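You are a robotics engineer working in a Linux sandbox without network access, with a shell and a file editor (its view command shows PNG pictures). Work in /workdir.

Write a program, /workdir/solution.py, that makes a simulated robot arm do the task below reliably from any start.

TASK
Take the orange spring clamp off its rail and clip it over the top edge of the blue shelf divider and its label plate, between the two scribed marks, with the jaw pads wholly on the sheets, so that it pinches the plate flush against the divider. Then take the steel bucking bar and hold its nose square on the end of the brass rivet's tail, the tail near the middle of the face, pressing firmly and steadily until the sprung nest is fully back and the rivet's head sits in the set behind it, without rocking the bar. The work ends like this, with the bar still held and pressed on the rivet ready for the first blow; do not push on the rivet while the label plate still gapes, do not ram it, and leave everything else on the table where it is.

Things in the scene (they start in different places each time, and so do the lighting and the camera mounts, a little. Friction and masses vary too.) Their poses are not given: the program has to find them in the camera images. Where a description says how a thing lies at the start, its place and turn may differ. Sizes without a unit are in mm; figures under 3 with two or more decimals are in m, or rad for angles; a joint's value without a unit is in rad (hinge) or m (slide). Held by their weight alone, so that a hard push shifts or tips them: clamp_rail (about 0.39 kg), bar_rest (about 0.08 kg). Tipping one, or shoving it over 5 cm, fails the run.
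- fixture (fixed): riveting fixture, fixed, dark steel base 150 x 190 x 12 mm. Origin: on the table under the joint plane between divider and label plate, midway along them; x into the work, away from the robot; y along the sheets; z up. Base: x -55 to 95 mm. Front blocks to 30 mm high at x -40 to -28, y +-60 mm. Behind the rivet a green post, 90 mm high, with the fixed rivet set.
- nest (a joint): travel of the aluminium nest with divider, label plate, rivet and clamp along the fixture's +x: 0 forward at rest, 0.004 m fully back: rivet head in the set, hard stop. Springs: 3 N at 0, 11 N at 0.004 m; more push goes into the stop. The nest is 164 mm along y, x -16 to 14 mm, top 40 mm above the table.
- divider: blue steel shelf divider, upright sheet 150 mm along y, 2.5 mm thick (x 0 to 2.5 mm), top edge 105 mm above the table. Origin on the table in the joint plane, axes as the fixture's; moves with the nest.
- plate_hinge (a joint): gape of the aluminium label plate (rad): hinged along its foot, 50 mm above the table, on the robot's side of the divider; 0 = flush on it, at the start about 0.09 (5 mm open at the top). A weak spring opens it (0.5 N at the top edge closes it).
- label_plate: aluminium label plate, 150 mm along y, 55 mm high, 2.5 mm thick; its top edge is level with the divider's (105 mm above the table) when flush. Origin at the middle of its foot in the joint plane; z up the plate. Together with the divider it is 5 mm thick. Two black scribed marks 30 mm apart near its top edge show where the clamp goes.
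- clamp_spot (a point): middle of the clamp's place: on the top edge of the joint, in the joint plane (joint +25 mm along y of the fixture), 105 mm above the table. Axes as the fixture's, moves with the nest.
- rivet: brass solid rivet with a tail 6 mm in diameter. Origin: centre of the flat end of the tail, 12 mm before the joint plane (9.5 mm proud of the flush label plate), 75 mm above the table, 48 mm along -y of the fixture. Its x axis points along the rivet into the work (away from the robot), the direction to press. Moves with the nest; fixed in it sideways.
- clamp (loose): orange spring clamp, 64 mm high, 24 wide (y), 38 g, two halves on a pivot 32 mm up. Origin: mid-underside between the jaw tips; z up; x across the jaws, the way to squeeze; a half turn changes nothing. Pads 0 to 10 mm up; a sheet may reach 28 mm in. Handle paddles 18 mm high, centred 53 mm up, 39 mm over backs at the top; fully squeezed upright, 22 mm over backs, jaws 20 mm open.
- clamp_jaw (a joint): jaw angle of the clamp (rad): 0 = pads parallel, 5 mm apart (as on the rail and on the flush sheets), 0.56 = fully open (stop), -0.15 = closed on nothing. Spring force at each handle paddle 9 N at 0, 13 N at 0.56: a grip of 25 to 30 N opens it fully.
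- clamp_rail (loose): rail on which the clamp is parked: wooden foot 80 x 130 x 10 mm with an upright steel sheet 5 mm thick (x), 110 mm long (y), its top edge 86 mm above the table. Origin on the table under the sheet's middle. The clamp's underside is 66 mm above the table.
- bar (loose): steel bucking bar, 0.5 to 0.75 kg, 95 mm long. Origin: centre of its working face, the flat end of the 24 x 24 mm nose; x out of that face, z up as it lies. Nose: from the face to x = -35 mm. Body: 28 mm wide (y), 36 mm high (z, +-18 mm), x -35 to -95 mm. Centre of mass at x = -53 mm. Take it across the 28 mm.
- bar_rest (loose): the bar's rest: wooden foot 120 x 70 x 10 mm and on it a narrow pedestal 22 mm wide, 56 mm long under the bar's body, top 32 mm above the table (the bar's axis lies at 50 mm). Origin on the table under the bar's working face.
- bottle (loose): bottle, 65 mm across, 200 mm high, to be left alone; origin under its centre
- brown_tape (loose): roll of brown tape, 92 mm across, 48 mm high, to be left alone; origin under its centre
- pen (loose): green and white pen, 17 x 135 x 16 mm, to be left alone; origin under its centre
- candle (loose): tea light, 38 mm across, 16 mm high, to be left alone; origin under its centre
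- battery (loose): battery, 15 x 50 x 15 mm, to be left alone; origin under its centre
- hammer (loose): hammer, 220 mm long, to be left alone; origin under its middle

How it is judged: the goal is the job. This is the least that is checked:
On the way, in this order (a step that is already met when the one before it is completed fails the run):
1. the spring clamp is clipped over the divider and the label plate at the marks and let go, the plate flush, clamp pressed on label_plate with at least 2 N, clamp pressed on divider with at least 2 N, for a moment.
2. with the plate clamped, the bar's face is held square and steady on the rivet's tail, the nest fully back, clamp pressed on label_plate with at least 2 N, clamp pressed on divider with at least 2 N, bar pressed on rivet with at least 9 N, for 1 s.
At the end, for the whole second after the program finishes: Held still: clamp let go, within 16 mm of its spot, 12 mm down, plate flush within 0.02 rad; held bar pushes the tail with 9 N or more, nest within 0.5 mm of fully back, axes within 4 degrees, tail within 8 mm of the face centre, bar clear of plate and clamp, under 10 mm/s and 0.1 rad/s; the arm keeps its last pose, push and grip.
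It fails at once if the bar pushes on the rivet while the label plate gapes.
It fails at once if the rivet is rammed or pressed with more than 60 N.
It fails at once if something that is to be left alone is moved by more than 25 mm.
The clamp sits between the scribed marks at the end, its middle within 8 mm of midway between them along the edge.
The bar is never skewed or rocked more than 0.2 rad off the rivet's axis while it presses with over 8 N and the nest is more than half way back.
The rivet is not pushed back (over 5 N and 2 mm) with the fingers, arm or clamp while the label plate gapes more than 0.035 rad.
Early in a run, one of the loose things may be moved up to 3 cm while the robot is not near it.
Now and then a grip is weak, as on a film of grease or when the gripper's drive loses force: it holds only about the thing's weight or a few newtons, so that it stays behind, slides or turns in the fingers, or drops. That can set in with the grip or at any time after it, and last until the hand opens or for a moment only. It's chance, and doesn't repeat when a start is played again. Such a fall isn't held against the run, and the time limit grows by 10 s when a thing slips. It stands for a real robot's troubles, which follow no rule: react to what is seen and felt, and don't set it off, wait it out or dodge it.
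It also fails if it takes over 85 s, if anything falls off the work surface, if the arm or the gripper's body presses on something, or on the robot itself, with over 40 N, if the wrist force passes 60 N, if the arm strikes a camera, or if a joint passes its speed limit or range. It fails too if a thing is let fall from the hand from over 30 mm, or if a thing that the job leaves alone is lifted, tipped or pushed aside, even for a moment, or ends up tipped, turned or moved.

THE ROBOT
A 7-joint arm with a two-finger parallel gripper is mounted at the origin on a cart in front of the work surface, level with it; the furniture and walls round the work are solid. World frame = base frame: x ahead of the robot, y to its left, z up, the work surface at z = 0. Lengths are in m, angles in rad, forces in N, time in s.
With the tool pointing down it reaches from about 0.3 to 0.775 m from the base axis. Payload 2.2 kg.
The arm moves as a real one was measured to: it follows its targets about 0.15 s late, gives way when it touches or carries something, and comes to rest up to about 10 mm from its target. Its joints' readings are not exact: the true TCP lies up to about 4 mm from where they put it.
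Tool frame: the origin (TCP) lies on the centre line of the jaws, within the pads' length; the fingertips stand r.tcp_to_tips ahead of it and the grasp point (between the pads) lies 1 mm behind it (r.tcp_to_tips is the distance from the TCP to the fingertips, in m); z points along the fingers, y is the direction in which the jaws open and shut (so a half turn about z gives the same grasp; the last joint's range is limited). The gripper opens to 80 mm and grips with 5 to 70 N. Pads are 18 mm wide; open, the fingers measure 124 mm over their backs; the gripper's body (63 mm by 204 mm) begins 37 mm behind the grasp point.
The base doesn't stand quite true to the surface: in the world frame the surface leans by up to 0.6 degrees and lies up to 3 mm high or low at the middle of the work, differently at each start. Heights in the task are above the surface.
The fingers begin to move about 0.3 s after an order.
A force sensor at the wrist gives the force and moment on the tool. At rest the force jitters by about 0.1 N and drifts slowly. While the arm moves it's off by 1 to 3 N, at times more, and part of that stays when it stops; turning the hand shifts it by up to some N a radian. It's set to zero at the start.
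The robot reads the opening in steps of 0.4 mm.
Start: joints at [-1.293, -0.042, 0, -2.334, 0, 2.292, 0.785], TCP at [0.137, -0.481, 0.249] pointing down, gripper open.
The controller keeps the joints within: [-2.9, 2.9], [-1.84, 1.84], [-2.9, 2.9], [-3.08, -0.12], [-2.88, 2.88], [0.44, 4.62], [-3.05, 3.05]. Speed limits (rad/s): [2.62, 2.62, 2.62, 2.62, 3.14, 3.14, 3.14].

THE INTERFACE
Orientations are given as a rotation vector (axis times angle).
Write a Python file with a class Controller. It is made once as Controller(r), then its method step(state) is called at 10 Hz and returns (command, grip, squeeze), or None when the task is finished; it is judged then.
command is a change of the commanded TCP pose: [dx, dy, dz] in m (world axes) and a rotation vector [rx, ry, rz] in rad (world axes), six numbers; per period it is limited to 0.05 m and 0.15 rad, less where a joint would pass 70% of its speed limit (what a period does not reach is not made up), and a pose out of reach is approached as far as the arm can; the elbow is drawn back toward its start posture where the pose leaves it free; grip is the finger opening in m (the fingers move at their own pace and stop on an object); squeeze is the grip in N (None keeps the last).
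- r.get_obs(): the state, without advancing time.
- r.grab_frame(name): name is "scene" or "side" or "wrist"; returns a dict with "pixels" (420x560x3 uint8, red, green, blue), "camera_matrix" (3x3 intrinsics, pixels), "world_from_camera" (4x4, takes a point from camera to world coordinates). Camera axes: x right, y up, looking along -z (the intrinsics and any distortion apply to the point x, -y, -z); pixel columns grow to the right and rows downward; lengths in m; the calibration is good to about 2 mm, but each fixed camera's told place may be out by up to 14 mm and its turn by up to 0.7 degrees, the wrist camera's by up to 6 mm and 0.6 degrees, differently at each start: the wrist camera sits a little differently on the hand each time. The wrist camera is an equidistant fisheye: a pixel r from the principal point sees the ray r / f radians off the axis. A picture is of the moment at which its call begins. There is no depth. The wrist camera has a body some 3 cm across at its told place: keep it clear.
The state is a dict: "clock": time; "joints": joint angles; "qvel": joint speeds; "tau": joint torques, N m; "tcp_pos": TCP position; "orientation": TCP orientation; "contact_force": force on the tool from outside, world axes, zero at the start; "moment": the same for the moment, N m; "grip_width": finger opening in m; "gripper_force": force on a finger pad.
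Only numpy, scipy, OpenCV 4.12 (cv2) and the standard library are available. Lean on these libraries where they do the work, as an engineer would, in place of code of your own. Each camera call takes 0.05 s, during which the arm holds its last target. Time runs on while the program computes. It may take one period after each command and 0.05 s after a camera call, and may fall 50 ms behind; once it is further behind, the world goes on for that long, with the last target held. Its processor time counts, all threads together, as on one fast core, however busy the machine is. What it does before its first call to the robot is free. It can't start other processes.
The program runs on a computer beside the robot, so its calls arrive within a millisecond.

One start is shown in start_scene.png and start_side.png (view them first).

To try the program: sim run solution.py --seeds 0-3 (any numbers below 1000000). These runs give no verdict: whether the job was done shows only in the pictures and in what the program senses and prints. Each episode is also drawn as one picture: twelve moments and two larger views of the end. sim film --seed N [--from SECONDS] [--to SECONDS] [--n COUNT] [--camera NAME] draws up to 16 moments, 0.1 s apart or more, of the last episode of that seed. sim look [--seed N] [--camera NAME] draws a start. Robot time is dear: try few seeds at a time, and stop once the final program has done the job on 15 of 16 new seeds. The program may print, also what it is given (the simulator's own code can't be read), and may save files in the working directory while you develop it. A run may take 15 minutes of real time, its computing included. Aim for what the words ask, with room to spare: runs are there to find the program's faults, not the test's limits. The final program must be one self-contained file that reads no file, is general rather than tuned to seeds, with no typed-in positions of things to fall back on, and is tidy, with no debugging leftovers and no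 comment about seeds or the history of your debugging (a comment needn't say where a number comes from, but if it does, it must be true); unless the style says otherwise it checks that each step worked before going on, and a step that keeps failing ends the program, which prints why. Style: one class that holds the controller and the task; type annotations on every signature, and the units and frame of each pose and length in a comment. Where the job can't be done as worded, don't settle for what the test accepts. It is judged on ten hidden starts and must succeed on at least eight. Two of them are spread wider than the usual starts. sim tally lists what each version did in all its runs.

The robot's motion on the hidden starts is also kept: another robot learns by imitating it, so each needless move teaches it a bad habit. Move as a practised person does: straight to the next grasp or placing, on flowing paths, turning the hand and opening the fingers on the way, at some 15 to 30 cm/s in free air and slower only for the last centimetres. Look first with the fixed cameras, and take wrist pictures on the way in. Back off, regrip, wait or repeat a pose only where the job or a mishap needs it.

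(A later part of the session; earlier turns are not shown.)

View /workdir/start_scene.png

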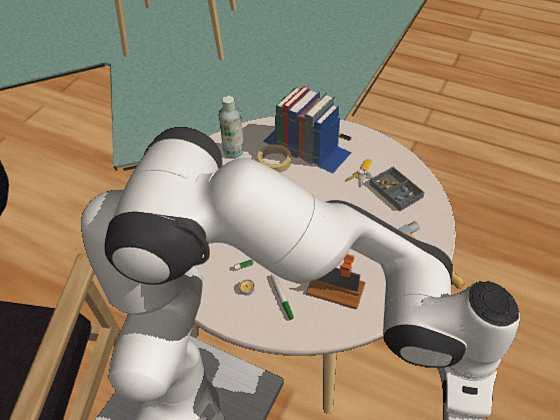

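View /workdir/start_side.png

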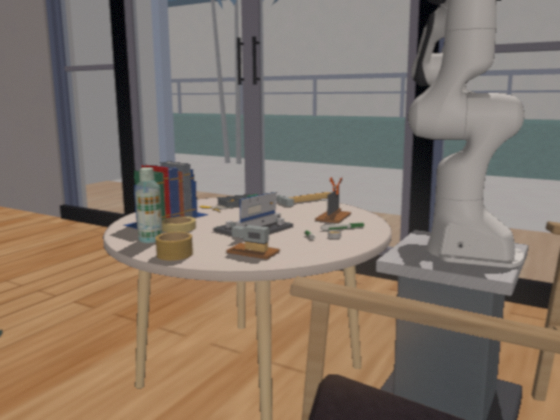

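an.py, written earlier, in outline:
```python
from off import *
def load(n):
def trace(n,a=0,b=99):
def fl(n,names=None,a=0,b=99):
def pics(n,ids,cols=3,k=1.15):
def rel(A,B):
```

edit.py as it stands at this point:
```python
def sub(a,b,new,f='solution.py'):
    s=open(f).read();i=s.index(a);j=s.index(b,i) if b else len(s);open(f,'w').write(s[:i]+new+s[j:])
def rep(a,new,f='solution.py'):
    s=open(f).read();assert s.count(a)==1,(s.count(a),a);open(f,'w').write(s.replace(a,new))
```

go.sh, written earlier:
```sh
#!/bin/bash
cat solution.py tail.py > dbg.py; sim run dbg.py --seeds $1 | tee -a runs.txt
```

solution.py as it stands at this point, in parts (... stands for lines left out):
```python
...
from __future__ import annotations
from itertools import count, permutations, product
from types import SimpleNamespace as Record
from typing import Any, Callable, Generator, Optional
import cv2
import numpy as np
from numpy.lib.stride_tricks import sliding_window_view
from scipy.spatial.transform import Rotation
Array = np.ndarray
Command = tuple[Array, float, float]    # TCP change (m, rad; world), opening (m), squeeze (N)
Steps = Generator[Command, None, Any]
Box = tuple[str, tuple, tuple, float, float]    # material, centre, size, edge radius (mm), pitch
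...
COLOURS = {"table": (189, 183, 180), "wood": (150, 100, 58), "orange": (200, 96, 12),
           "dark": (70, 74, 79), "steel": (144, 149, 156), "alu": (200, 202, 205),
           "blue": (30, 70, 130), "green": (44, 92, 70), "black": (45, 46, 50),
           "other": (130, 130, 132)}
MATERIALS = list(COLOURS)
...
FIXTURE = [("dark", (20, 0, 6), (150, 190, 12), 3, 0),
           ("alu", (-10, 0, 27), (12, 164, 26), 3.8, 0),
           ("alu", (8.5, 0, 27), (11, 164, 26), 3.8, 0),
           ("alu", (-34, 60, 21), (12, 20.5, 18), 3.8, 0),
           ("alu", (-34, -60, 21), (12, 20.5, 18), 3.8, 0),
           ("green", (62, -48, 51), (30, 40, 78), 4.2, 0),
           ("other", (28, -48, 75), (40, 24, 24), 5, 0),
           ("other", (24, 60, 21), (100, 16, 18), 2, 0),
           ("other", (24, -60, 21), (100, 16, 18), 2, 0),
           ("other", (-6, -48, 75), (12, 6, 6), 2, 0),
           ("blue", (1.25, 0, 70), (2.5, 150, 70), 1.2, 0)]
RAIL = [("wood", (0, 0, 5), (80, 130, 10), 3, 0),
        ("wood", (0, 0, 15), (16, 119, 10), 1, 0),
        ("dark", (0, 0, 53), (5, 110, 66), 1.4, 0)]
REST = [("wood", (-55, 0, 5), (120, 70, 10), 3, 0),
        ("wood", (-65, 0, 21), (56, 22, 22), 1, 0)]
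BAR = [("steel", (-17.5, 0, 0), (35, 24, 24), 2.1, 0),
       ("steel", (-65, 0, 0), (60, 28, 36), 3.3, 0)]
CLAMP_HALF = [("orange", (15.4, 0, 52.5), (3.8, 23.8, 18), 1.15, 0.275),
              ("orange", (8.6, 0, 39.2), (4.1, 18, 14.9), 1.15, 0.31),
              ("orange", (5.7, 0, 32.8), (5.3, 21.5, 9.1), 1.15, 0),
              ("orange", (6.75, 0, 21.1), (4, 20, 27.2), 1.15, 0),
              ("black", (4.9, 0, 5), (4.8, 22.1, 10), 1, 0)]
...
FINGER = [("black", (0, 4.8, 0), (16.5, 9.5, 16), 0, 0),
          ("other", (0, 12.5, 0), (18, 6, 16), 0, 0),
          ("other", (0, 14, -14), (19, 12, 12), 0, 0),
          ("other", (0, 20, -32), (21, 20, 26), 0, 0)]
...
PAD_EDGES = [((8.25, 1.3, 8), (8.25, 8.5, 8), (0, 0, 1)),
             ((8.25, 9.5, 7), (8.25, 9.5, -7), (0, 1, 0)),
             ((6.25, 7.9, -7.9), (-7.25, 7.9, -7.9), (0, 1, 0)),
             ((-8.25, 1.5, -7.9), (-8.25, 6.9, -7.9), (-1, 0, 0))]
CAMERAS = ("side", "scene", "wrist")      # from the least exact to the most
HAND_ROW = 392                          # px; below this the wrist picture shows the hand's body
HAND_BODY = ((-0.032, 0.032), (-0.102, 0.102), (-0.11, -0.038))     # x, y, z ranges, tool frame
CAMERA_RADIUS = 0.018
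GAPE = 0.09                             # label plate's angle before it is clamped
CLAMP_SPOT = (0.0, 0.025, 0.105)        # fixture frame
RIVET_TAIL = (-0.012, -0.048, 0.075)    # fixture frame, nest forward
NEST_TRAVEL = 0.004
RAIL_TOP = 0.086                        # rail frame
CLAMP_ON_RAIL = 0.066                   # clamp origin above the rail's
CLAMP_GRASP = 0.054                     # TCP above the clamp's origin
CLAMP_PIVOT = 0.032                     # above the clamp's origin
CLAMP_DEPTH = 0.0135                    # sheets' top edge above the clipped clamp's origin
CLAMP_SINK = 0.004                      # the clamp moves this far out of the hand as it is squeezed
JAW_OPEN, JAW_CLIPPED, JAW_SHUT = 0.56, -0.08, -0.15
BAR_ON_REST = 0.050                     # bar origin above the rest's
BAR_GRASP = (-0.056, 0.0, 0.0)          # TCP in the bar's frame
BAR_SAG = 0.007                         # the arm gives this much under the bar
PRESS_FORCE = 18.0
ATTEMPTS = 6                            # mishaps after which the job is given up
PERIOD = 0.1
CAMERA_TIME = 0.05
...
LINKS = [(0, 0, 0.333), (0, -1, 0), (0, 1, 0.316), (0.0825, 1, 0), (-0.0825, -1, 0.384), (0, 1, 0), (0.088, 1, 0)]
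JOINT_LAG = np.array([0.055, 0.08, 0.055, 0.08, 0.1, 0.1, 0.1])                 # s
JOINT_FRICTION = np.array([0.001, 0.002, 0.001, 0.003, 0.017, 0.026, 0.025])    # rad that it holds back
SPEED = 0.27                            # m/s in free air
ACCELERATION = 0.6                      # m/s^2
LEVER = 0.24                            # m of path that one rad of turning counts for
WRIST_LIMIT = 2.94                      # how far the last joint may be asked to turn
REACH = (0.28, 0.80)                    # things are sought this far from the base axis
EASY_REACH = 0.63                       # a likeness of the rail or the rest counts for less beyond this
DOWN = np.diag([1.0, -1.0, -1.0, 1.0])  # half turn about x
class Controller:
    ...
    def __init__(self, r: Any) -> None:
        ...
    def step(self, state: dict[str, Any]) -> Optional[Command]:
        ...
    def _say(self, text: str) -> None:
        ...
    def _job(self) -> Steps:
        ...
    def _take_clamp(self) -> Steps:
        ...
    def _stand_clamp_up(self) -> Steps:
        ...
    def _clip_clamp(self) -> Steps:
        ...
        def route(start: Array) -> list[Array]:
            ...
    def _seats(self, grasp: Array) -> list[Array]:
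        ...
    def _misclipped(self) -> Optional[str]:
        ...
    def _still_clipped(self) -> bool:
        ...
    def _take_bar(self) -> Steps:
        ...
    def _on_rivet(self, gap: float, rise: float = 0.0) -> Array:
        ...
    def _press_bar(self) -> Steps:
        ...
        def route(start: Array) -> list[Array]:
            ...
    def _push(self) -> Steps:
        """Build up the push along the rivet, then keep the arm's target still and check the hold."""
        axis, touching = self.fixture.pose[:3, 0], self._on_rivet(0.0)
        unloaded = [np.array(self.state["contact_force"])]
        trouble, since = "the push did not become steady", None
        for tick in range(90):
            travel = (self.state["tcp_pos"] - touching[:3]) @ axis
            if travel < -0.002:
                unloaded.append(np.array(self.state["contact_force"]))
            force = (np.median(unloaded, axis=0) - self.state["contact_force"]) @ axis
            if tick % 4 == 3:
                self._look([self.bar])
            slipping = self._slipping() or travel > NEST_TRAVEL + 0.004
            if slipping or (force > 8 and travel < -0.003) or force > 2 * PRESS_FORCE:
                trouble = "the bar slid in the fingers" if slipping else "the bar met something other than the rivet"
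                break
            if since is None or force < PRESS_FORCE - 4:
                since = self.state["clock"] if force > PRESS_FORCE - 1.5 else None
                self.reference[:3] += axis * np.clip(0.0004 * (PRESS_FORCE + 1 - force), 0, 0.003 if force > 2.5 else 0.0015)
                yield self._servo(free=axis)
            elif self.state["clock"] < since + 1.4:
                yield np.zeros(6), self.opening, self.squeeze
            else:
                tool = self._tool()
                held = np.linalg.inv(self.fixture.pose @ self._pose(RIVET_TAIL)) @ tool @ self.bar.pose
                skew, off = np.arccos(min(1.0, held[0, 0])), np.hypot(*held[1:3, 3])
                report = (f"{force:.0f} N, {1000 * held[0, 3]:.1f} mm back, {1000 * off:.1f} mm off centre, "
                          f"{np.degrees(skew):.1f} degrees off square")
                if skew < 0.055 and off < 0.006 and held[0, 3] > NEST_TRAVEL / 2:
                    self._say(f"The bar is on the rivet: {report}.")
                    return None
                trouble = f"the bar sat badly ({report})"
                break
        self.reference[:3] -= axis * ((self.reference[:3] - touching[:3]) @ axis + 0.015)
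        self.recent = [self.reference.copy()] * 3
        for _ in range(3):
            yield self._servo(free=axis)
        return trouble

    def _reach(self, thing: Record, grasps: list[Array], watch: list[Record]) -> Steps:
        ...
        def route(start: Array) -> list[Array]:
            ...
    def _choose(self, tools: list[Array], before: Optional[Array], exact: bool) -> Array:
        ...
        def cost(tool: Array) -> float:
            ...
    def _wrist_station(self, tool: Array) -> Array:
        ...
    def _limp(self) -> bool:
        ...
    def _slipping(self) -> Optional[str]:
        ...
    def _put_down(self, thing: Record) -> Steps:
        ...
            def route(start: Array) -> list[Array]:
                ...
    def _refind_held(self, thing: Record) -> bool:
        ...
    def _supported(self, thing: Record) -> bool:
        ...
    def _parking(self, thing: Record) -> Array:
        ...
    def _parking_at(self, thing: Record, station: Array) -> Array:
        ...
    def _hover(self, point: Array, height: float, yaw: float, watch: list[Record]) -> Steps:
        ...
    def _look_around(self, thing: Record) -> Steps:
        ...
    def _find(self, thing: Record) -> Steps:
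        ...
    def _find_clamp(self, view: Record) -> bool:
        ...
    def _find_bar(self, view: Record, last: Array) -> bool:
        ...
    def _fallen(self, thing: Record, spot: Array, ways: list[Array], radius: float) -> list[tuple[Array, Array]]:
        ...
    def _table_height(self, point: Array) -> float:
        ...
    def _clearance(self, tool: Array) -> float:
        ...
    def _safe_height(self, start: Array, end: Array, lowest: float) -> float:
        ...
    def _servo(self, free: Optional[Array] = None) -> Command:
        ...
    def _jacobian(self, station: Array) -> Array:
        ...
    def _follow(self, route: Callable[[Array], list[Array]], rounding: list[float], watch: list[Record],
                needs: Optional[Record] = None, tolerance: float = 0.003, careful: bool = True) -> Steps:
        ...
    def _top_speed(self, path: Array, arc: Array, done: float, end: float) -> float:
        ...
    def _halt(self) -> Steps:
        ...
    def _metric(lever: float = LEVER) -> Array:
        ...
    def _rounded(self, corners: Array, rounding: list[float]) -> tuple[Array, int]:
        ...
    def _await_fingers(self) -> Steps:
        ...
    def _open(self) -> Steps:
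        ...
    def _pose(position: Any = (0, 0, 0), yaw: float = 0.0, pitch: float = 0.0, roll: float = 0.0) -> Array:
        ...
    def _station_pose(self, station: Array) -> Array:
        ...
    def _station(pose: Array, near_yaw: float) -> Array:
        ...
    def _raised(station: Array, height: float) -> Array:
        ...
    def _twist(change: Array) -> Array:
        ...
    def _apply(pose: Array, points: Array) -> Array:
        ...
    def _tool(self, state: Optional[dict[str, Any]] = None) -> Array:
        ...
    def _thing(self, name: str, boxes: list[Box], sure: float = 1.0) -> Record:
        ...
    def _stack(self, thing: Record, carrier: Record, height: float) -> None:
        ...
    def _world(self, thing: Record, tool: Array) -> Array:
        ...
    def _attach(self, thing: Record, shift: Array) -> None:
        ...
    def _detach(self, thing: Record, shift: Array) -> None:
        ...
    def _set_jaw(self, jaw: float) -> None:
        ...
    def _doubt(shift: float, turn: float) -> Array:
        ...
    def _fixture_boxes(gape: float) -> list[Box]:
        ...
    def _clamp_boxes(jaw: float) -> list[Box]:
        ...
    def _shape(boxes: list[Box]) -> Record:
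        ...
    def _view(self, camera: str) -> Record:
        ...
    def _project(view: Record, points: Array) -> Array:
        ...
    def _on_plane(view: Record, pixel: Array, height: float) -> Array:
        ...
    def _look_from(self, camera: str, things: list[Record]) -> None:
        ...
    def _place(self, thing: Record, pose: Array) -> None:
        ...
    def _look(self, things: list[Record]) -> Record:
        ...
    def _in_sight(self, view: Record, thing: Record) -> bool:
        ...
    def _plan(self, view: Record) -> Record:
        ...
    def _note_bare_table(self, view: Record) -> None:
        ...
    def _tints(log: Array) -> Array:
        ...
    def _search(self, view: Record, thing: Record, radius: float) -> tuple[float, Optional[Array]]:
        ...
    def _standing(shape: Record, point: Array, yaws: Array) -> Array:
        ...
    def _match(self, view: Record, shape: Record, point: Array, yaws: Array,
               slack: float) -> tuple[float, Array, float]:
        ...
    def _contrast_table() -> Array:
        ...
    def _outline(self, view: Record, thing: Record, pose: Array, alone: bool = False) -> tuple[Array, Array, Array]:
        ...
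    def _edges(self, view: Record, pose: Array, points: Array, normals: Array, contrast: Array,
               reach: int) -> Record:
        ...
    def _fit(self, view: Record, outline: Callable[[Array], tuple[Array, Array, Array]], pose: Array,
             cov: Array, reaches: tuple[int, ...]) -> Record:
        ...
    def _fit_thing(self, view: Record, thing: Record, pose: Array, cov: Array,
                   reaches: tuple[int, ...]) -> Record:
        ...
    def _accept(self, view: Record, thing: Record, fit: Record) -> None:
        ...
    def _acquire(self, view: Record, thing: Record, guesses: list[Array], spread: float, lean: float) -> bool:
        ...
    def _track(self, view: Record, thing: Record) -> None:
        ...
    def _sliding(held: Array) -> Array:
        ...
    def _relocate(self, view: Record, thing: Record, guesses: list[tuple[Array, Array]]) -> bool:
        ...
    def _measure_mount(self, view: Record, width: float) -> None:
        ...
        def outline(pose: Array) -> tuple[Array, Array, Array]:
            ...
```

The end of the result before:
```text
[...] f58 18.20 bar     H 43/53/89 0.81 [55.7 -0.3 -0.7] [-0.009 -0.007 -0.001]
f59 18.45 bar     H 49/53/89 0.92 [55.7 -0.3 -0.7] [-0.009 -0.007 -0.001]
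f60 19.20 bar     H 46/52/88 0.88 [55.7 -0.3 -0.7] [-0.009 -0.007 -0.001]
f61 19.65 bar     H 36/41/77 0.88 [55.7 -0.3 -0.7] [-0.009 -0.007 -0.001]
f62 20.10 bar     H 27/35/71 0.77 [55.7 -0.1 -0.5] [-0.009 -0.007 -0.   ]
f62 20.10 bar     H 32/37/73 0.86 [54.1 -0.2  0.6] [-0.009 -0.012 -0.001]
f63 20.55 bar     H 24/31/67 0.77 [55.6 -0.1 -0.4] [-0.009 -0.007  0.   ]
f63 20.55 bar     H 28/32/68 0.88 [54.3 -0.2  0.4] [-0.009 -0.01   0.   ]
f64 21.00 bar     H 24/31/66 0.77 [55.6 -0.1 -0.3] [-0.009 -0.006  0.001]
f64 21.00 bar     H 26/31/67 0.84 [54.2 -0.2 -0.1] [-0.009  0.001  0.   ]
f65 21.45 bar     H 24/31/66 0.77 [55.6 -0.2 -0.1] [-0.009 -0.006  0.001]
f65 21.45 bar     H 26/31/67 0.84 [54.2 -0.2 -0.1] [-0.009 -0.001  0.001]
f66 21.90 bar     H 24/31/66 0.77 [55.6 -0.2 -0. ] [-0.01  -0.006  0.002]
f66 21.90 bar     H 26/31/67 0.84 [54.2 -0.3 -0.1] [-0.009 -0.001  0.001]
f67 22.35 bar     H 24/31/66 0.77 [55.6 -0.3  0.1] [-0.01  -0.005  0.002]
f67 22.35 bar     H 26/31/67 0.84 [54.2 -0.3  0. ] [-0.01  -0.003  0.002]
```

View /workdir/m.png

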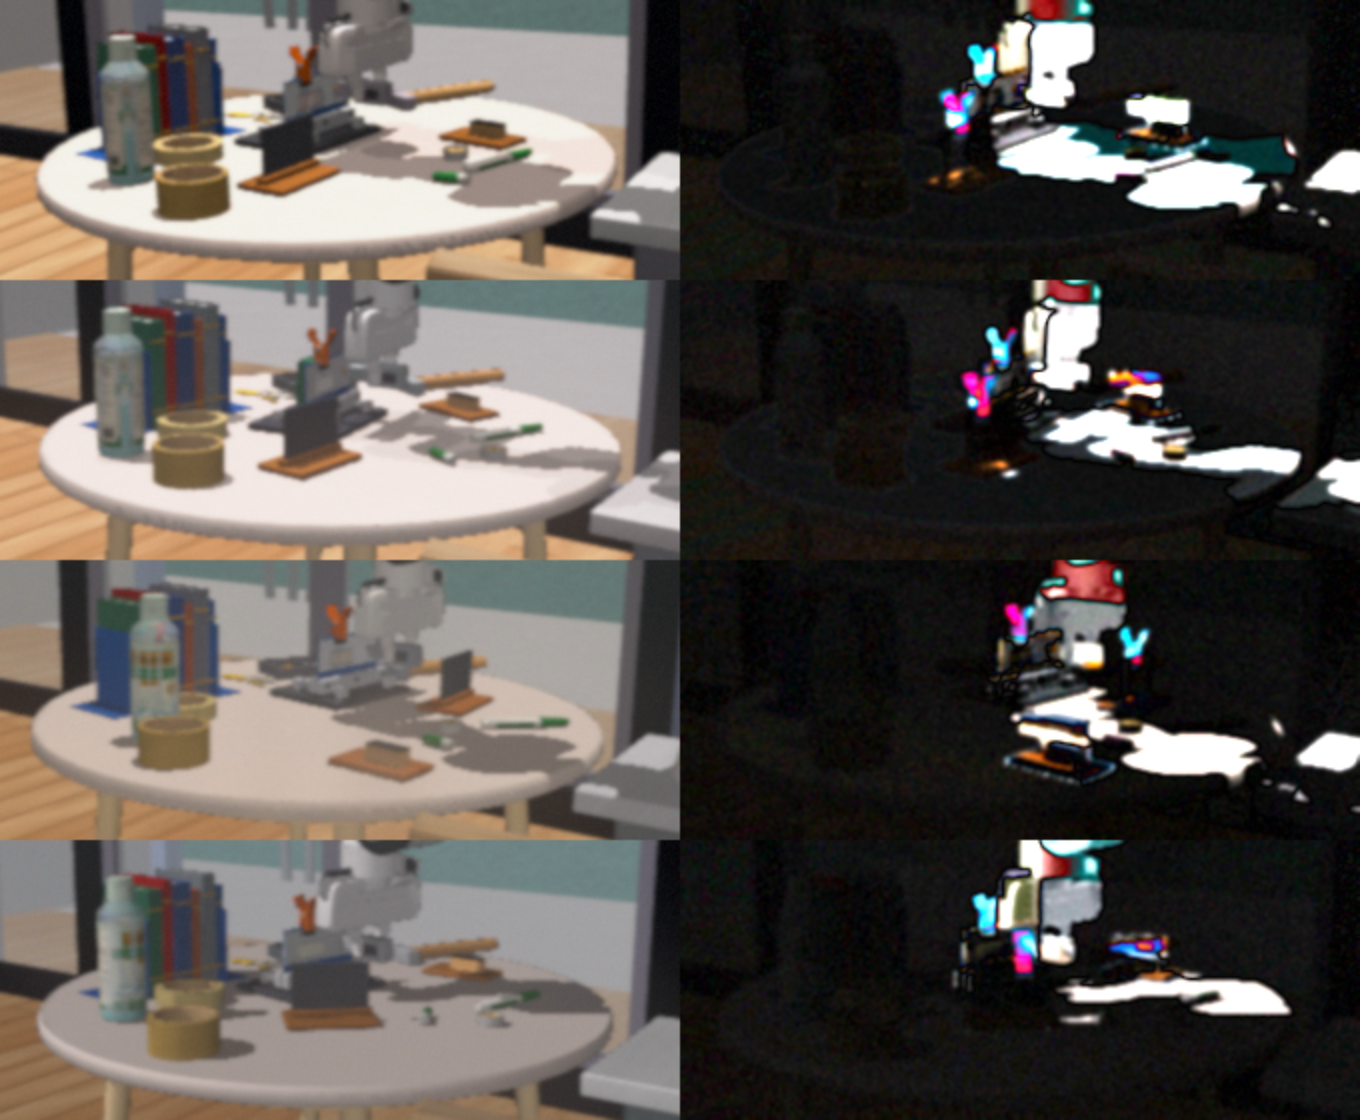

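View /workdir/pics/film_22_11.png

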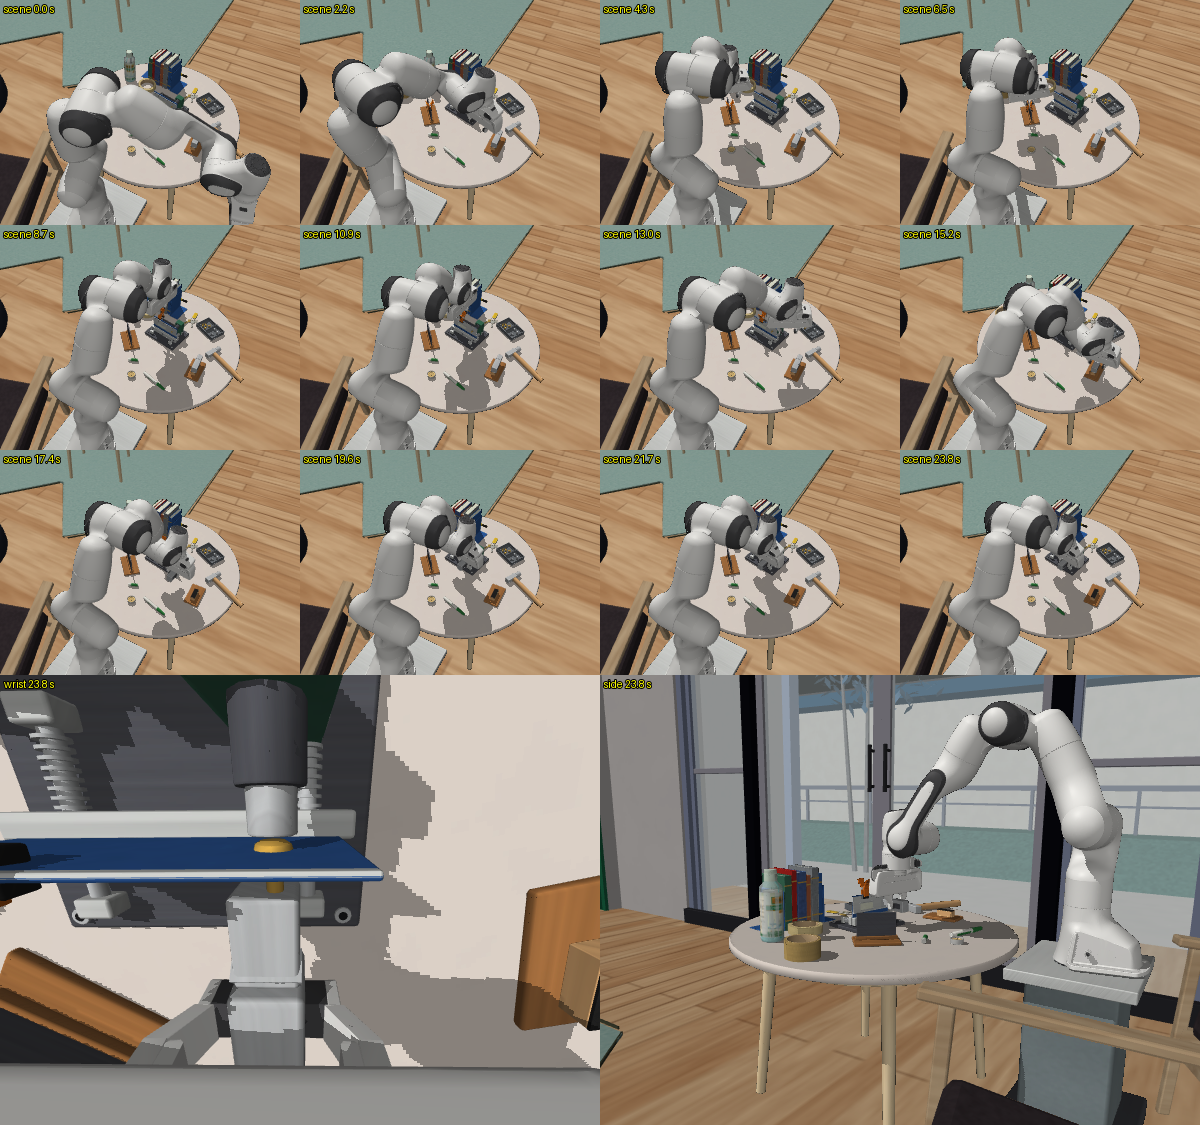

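```bash
cd /workdir && export OMP_NUM_THREADS=1; python -c "
from an import *
trace(2277,12.5,16.6); fl(2277,['bar','rest'],12,17)
"
python - <<'EOF'
from edit import *
rep('CLAMP_DEPTH = 0.0135 ','CLAMP_DEPTH = 0.0137 ')
rep('travel > NEST_TRAVEL + 0.004','travel > NEST_TRAVEL + 0.006')
EOF
cat > fault.py <<'EOF'

_Good = Controller
class Controller(_Good):
    t0 = None; over = False
    def step(s, st):
        what, when, kind = MODE
        th = getattr(s, what)
        if s.t0 is None:
            if when == 'grip': go = s.opening == 0 and s.squeeze == (70 if what == 'bar' else 45)
            elif when == 'push': go = th.held and np.linalg.norm(st['contact_force'][:2]) > 9
            else:
                s.n = getattr(s, 'n', 0) + th.held; go = s.n > when
            if go: s.t0 = st['clock']; print('FAULT', MODE, round(s.t0, 2))
        on = s.t0 is not None and not s.over
        if on and kind == 'grease': st = dict(st, gripper_force=s.squeeze)
        o = super().step(st)
        if o is None or not on: return o
        if o[1] > 0.02 or (kind == 'drop' and st['clock'] > s.t0 + 0.5): s.over = True; return o
        return (o[0], 0.06, o[2]) if kind == 'drop' else (o[0], o[1], 5.0)
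EOF
cat > fgo.sh <<'EOF'
#!/bin/bash
# name seed mode
(cat solution.py tail.py; echo "MODE = $3"; cat fault.py) > f_$1.py; sim run f_$1.py --seeds $2 > f_$1.txt 2>&1; cat f_$1.txt >> fault_runs.txt
EOF
chmod +x fgo.sh
./fgo.sh a 12 "('bar','push','grease')" & ./fgo.sh b 13 "('bar',9,'drop')" & ./fgo.sh c 14 "('clamp',12,'limp')" & ./fgo.sh d 15 "('clamp',12,'drop')" & wait; cat f_[abcd].txt
```

```text
12.50 f40  cpu   5 [395.6 214.5 166. ] ref [391.  224.2 119.2] -0.12 err [ 1.6  1.6  5.8 -9.8 -3.7 -4.5] F [-1.1 -0.9  0.4] w55.9 g0
12.60 f41  cpu  33 [394.  214.8 157.5] ref [391.  224.3  94.8] -0.12 err [-0.   4.1  7.4 -9.5  7.3 -6.3] F [-0.  -0.4  1.5] w55.9 g0
12.75 f41  cpu   2 [390.  215.5 130.3] ref [391.  224.3  87. ] -0.12 err [ 1.   6.  15.9 16.2 -2.5 -2.5] F [ 0.4 -1.1 -0.2] w55.9 g0
12.85 f42  cpu  43 [389.9 215.5 112. ] ref [391.1 224.3  80.1] -0.13 err [-0.3  7.6 11.4 21.1 -0.3 -4.5] F [ 1.  -1.5 -0.4] w55.9 g0
13.00 f42  cpu   1 [390.  215.4  90.7] ref [391.1 224.3  78.3] -0.13 err [ -0.8   6.9   6.6  21.9 -10.5  -7.7] F [ 0.7 -1.  -1.8] w55.9 g0
13.10 f43  cpu  52 [392.1 218.   87. ] ref [391.1 224.4  72. ] -0.12 err [-3.1  3.8 -2.3 18.6 -7.  -9.3] F [ 0.2 -1.  -0.8] w55.9 g0
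13.25 f43  cpu   5 [394.  223.1  88.3] ref [391.1 224.4  66.4] -0.12 err [-3.2 -0.3 -9.3 12.  -2.3 -7.4] F [ 1.  -0.3  0.2] w55.9 g0
13.35 f44  cpu  45 [393.6 224.4  87.7] ref [391.2 224.3  61.1] -0.12 err [ -2.3  -0.6 -10.4   6.6   1.6  -3.4] F [-0.1 -0.4  0.4] w55.9 g0
13.50 f44  cpu   1 [392.5 224.1  80.7] ref [391.2 224.3  57.4] -0.12 err [-1.1  0.2 -6.3  3.9  1.  -2.5] F [ 0.4 -0.5  0.7] w55.9 g0
13.60 f45  cpu  52 [391.6 223.3  74.2] ref [391.2 224.3  53.1] -0.12 err [-0.   0.8 -4.7  1.9  0.  -2.2] F [ 0.5 -1.8  0.2] w55.9 g0
13.75 f45  cpu   2 [390.9 223.   65. ] ref [391.2 224.3  52.7] -0.12 err [-0.2  0.4 -2.1  2.3 -0.8 -3.5] F [ 0.1 -0.3 -0.3] w55.9 g0
13.85 f45  cpu   4 [391.2 223.5  61.1] ref [391.2 224.3  52.7] -0.12 err [-0.6  0.  -2.8  2.1 -0.9 -2.8] F [ 0.7 -1.3 -0.8] w55.9 g0
13.95 f45  cpu   3 [391.5 224.   58.2] ref [391.2 224.3  52.7] -0.12 err [-0.7 -0.2 -3.6  1.7 -1.5 -1.5] F [-0.  -0.4 -0.5] w55.9 g0
14.05 f45  cpu   0 [391.7 224.4  56.7] ref [391.2 224.3  52.7] -0.12 err [-0.8 -0.3 -3.3  0.5 -0.7  0.2] F [ 0.2 -0.6 -0.5] w55.9 g0
14.15 f45  cpu   0 [391.8 224.5  56.1] ref [391.2 224.3  52.7] -0.12 err [-0.6 -0.2 -3.1 -1.1  0.6  1.6] F [ 0.3 -0.8 -0.3] w55.9 g0
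14.25 f45  cpu   0 [391.7 224.4  55.6] ref [391.2 224.3  52.7] -0.12 err [-0.5 -0.3 -2.4 -1.7  1.9  2.2] F [ 0.6 -0.9  0.1] w55.9 g0
14.35 f45  cpu   2 [391.6 224.3  54.8] ref [391.2 224.3  52.7] -0.12 err [-0.5 -0.1 -1.5 -2.3  2.5  3. ] F [ 0.1 -0.6  0. ] w55.9 g0
14.45 f45  cpu   0 [391.5 224.2  53.9] ref [391.2 224.3  52.7] -0.12 err [-0.2  0.1 -0.5 -2.4  2.5  3.7] F [ 0.  -0.9 -0. ] w55.9 g0
14.55 f45  cpu   4 [391.5 224.   53.1] ref [391.2 224.3  52.7] -0.12 err [-0.3  0.2  0.  -2.5  3.2  3.9] F [-0.2 -0.8 -0.2] w55.9 g0
14.65 f45  cpu   2 [391.5 223.9  52.6] ref [391.2 224.3  52.7] -0.12 err [-0.5  0.3  0.1 -2.9  3.9  4.2] F [ 0.1 -0.5 -0.1] w49.9 g0
14.75 f45  cpu   3 [391.6 223.9  52.5] ref [391.2 224.3  52.7] -0.12 err [-0.5  0.3  0.1 -2.8  4.4  4.5] F [ 0.2 -0.5  0.1] w40.4 g0
14.85 f45  cpu   2 [391.6 223.9  52.6] ref [391.2 224.3  52.7] -0.12 err [-0.4  0.3  0.1 -1.   3.8  4.3] F [ 0.3 -0.7 -0.2] w30.2 g0
14.95 f45  cpu   1 [391.7 224.1  52.6] ref [391.2 224.3  52.7] -0.12 err [-0.5  0.1  0.1  3.7  3.4  3. ] F [-0.5 -1.6  2. ] w27.6 g70
15.05 f45  cpu  67 [391.7 224.1  52.6] ref [391.2 224.3  58.7] -0.12 err [-0.4  0.3  0.3  8.2  1.9  2.5] F [ 0.1 -1.4  2.3] w27.6 g70
15.15 f46  cpu  41 [391.7 224.1  52.6] ref [391.2 224.1  81.2] -0.12 err [-0.6  0.3  0.1  9.1  1.4  0.7] F [ 0.2 -1.3  2.3] w27.6 g70
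15.30 f46  cpu   4 [390.3 222.5  52.8] ref [392.7 219.6 100.3] -0.12 err [  3.2   3.9   2.1  -2.3 -23.8  12.9] F [ 0.3  0.1 -4.9] w27.6 g70
15.40 f47  cpu  53 [388.5 220.6  56.5] ref [397.7 204.1 114. ] -0.12 err [  4.1   5.6   5.2  -1.6 -38.1  21.5] F [-1.  -0.6 -8.5] w27.6 g70
15.55 f47  cpu   4 [392.4 219.3  79.8] ref [403.1 187.4 116.6] -0.13 err [ -1.7   5.1  -5.   -4.9 -30.4  19.5] F [ 2.2  1.3 -6.6] w27.6 g70
15.65 f48  cpu  40 [395.7 213.5  96.7] ref [415.5 149.  115.5] -0.13 err [ -1.1   7.   -2.2 -11.6 -30.6  17.6] F [-0.3  2.  -3.7] w27.6 g70
15.80 f48  cpu   6 [401.  188.4 109.8] ref [423.8 123.3 114.8] -0.13 err [ -2.4  19.3   3.  -13.1 -22.2  12.7] F [ 0.5 -0.7 -5.1] w27.6 g70
15.90 f49  cpu  40 [408.3 166.6 111.2] ref [436.2  84.8 113.7] -0.13 err [ -7.6  19.8   4.1 -20.2 -16.5  -2. ] F [-1.2  1.3 -6.3] w27.6 g70
16.05 f49  cpu   3 [425.2 123.3 111.8] ref [444.5  59.1 113. ] -0.14 err [-10.7  28.6   3.3 -13.2 -14.   -0.9] F [ 2.2 -2.4 -4.5] w27.6 g70
16.15 f50  cpu  54 [432.   99.1 112. ] ref [456.9  20.6 111.9] -0.14 err [ -7.4  23.3   2.1 -17.6 -11.   -3.7] F [ 2.7 -0.1 -5.2] w27.6 g70
16.30 f50  cpu   4 [441.5  59.5 113.2] ref [465.2  -5.1 111.2] -0.14 err [ -5.3  26.6  -0.7 -12.1  -4.1  -2.2] F [ 0.4 -1.7 -6. ] w27.6 g70
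16.40 f51  cpu  44 [446.7  36.8 113.6] ref [477.7 -43.6 110.1] -0.14 err [ -1.3  21.3  -0.8 -17.2  -3.1  -0.3] F [-0.2  1.8 -5.2] w27.6 g70
16.55 f51  cpu   3 [453.9  -4.1 110.5] ref [486.  -69.3 109.3] -0.15 err [  3.8  26.7   3.8  -9.7 -16.1   6.5] F [ 0.5 -1.4 -4.9] w27.6 g70
f39 12.10 rest      65/65/65 1.00 [443.7 218.2   1.2] [-0.105  0.007  0.   ]
f39 12.10 bar       95/106/106 0.90 [446.2 217.   52.1] [-0.122  0.006  0.   ]
f40 12.35 rest      84/84/84 1.00 [444.3 218.4   1.6] [-0.106  0.006  0.001]
f40 12.35 bar       104/107/107 0.97 [446.5 217.2  52.5] [-0.124  0.004  0.007]
f41 12.60 rest      81/83/83 0.98 [444.4 218.4   1.7] [-0.107  0.006  0.002]
f41 12.60 bar       97/100/100 0.97 [446.6 217.3  52.6] [-0.125  0.004  0.007]
f42 12.85 rest      67/71/71 0.94 [444.5 218.5   1.8] [-0.107  0.006  0.002]
f42 12.85 bar       102/106/106 0.96 [446.7 217.4  52.4] [-0.125  0.005  0.008]
f43 13.10 rest      69/72/72 0.96 [444.5 218.5   1.7] [-0.107  0.006  0.002]
f43 13.10 bar       101/105/105 0.96 [446.7 217.4  52.3] [-0.125  0.005  0.009]
f44 13.35 rest      73/75/75 0.97 [444.6 218.4   1.7] [-0.106  0.006  0.002]
f44 13.35 bar       102/105/105 0.97 [446.8 217.3  52.3] [-0.124  0.006  0.007]
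f45 13.60 rest      64/68/68 0.94 [444.6 218.5   1.7] [-0.106  0.006  0.002]
f45 13.60 bar       87/90/105 0.97 [446.8 217.4  52.3] [-0.123  0.006  0.007]
f46 15.15 bar     H 54/57/90 0.95 [55.5  0.1  0.4] [-0.003 -0.005  0.004]
f47 15.40 bar     H 54/57/90 0.95 [55.5  0.1  0.5] [-0.003 -0.007  0.005]
f48 15.65 bar     H 53/57/90 0.93 [55.5  0.   0.5] [-0.003 -0.007  0.004]
f49 15.90 bar     H 49/57/90 0.86 [55.5  0.1  0.5] [-0.003 -0.007  0.004]
f50 16.15 bar     H 54/57/90 0.95 [55.5  0.   0.5] [-0.003 -0.008  0.004]
f51 16.40 bar     H 53/57/90 0.93 [55.5  0.   0.5] [-0.003 -0.008  0.004]
f52 16.65 bar     H 54/57/90 0.95 [55.5  0.   0.5] [-0.003 -0.008  0.004]
f53 16.90 bar     H 52/57/90 0.91 [55.5  0.   0.5] [-0.003 -0.008  0.004]
seed 12: ran (36.55 s, 0.6 s of it while the program computed)
  peaks (forces smoothed over 0.04 s; joint_speed as a share of its limit): {'wrist_N': 18.23, 'joint_speed': 0.34}
  printed:
     10.7 s  The clamp is on, +0.1 mm along the edge and 14.6 mm down from its spot.
    FAULT ('bar', 'push', 'grease') 20.53
     24.7 s  Trying again: the bar slid in the fingers.
     35.0 s  The bar is on the rivet: 18 N, 3.9 mm back, 1.1 mm off centre, 1.2 degrees off square.
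    log d/r20259_2421.pkl
seed 12 drawn, picture: /workdir/pics/film_24_12.png
1 run
seed 13: ran (43.45 s, 7.55 s of it while the program computed)
  peaks (forces smoothed over 0.04 s; joint_speed as a share of its limit): {'wrist_N': 17.93, 'joint_speed': 0.39}
  printed:
      9.6 s  The clamp is on, +0.4 mm along the edge and 15.2 mm down from its spot.
    FAULT ('bar', 9, 'drop') 16.23
     17.2 s  Trying again: the grip on the bar gave way.
     42.0 s  The bar is on the rivet: 17 N, 3.9 mm back, 1.2 mm off centre, 1.1 degrees off square.
    log d/r20303_2425.pkl
seed 13 drawn, picture: /workdir/pics/film_25_13.png
1 run
seed 14: ran (33.69 s, 0.94 s of it while the program computed)
  peaks (forces smoothed over 0.04 s; joint_speed as a share of its limit): {'wrist_N': 18.68, 'joint_speed': 0.33}
  printed:
    FAULT ('clamp', 12, 'limp') 8.55
     12.2 s  Trying again: the grip on the clamp gave way.
     21.9 s  The clamp is on, +0.2 mm along the edge and 13.9 mm down from its spot.
     32.2 s  The bar is on the rivet: 18 N, 5.1 mm back, 0.9 mm off centre, 1.0 degrees off square.
    log d/r20242_2428.pkl
seed 14 drawn, picture: /workdir/pics/film_26_14.png
1 run
seed 15: ran (66.78 s, 6.68 s of it while the program computed)
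  peaks (forces smoothed over 0.04 s; joint_speed as a share of its limit): {'wrist_N': 13.43, 'joint_speed': 0.54}
  printed:
    FAULT ('clamp', 12, 'drop') 8.15
     12.7 s  Trying again: the grip on the clamp gave way.
     35.9 s  Trying again: the clamp had to be stood up first.
     46.2 s  Trying again: the clamp slid in the fingers.
     52.7 s  Trying again: the clamp slid in the fingers.
     59.0 s  Trying again: the clamp slid in the fingers.
     65.2 s  Trying again: the clamp slid in the fingers.
     65.2 s  Giving up: after 6 attempts, the clamp slid in the fingers.
    log d/r20562_2418.pkl
seed 15 drawn, picture: /workdir/pics/film_23_15.png
1 run
```

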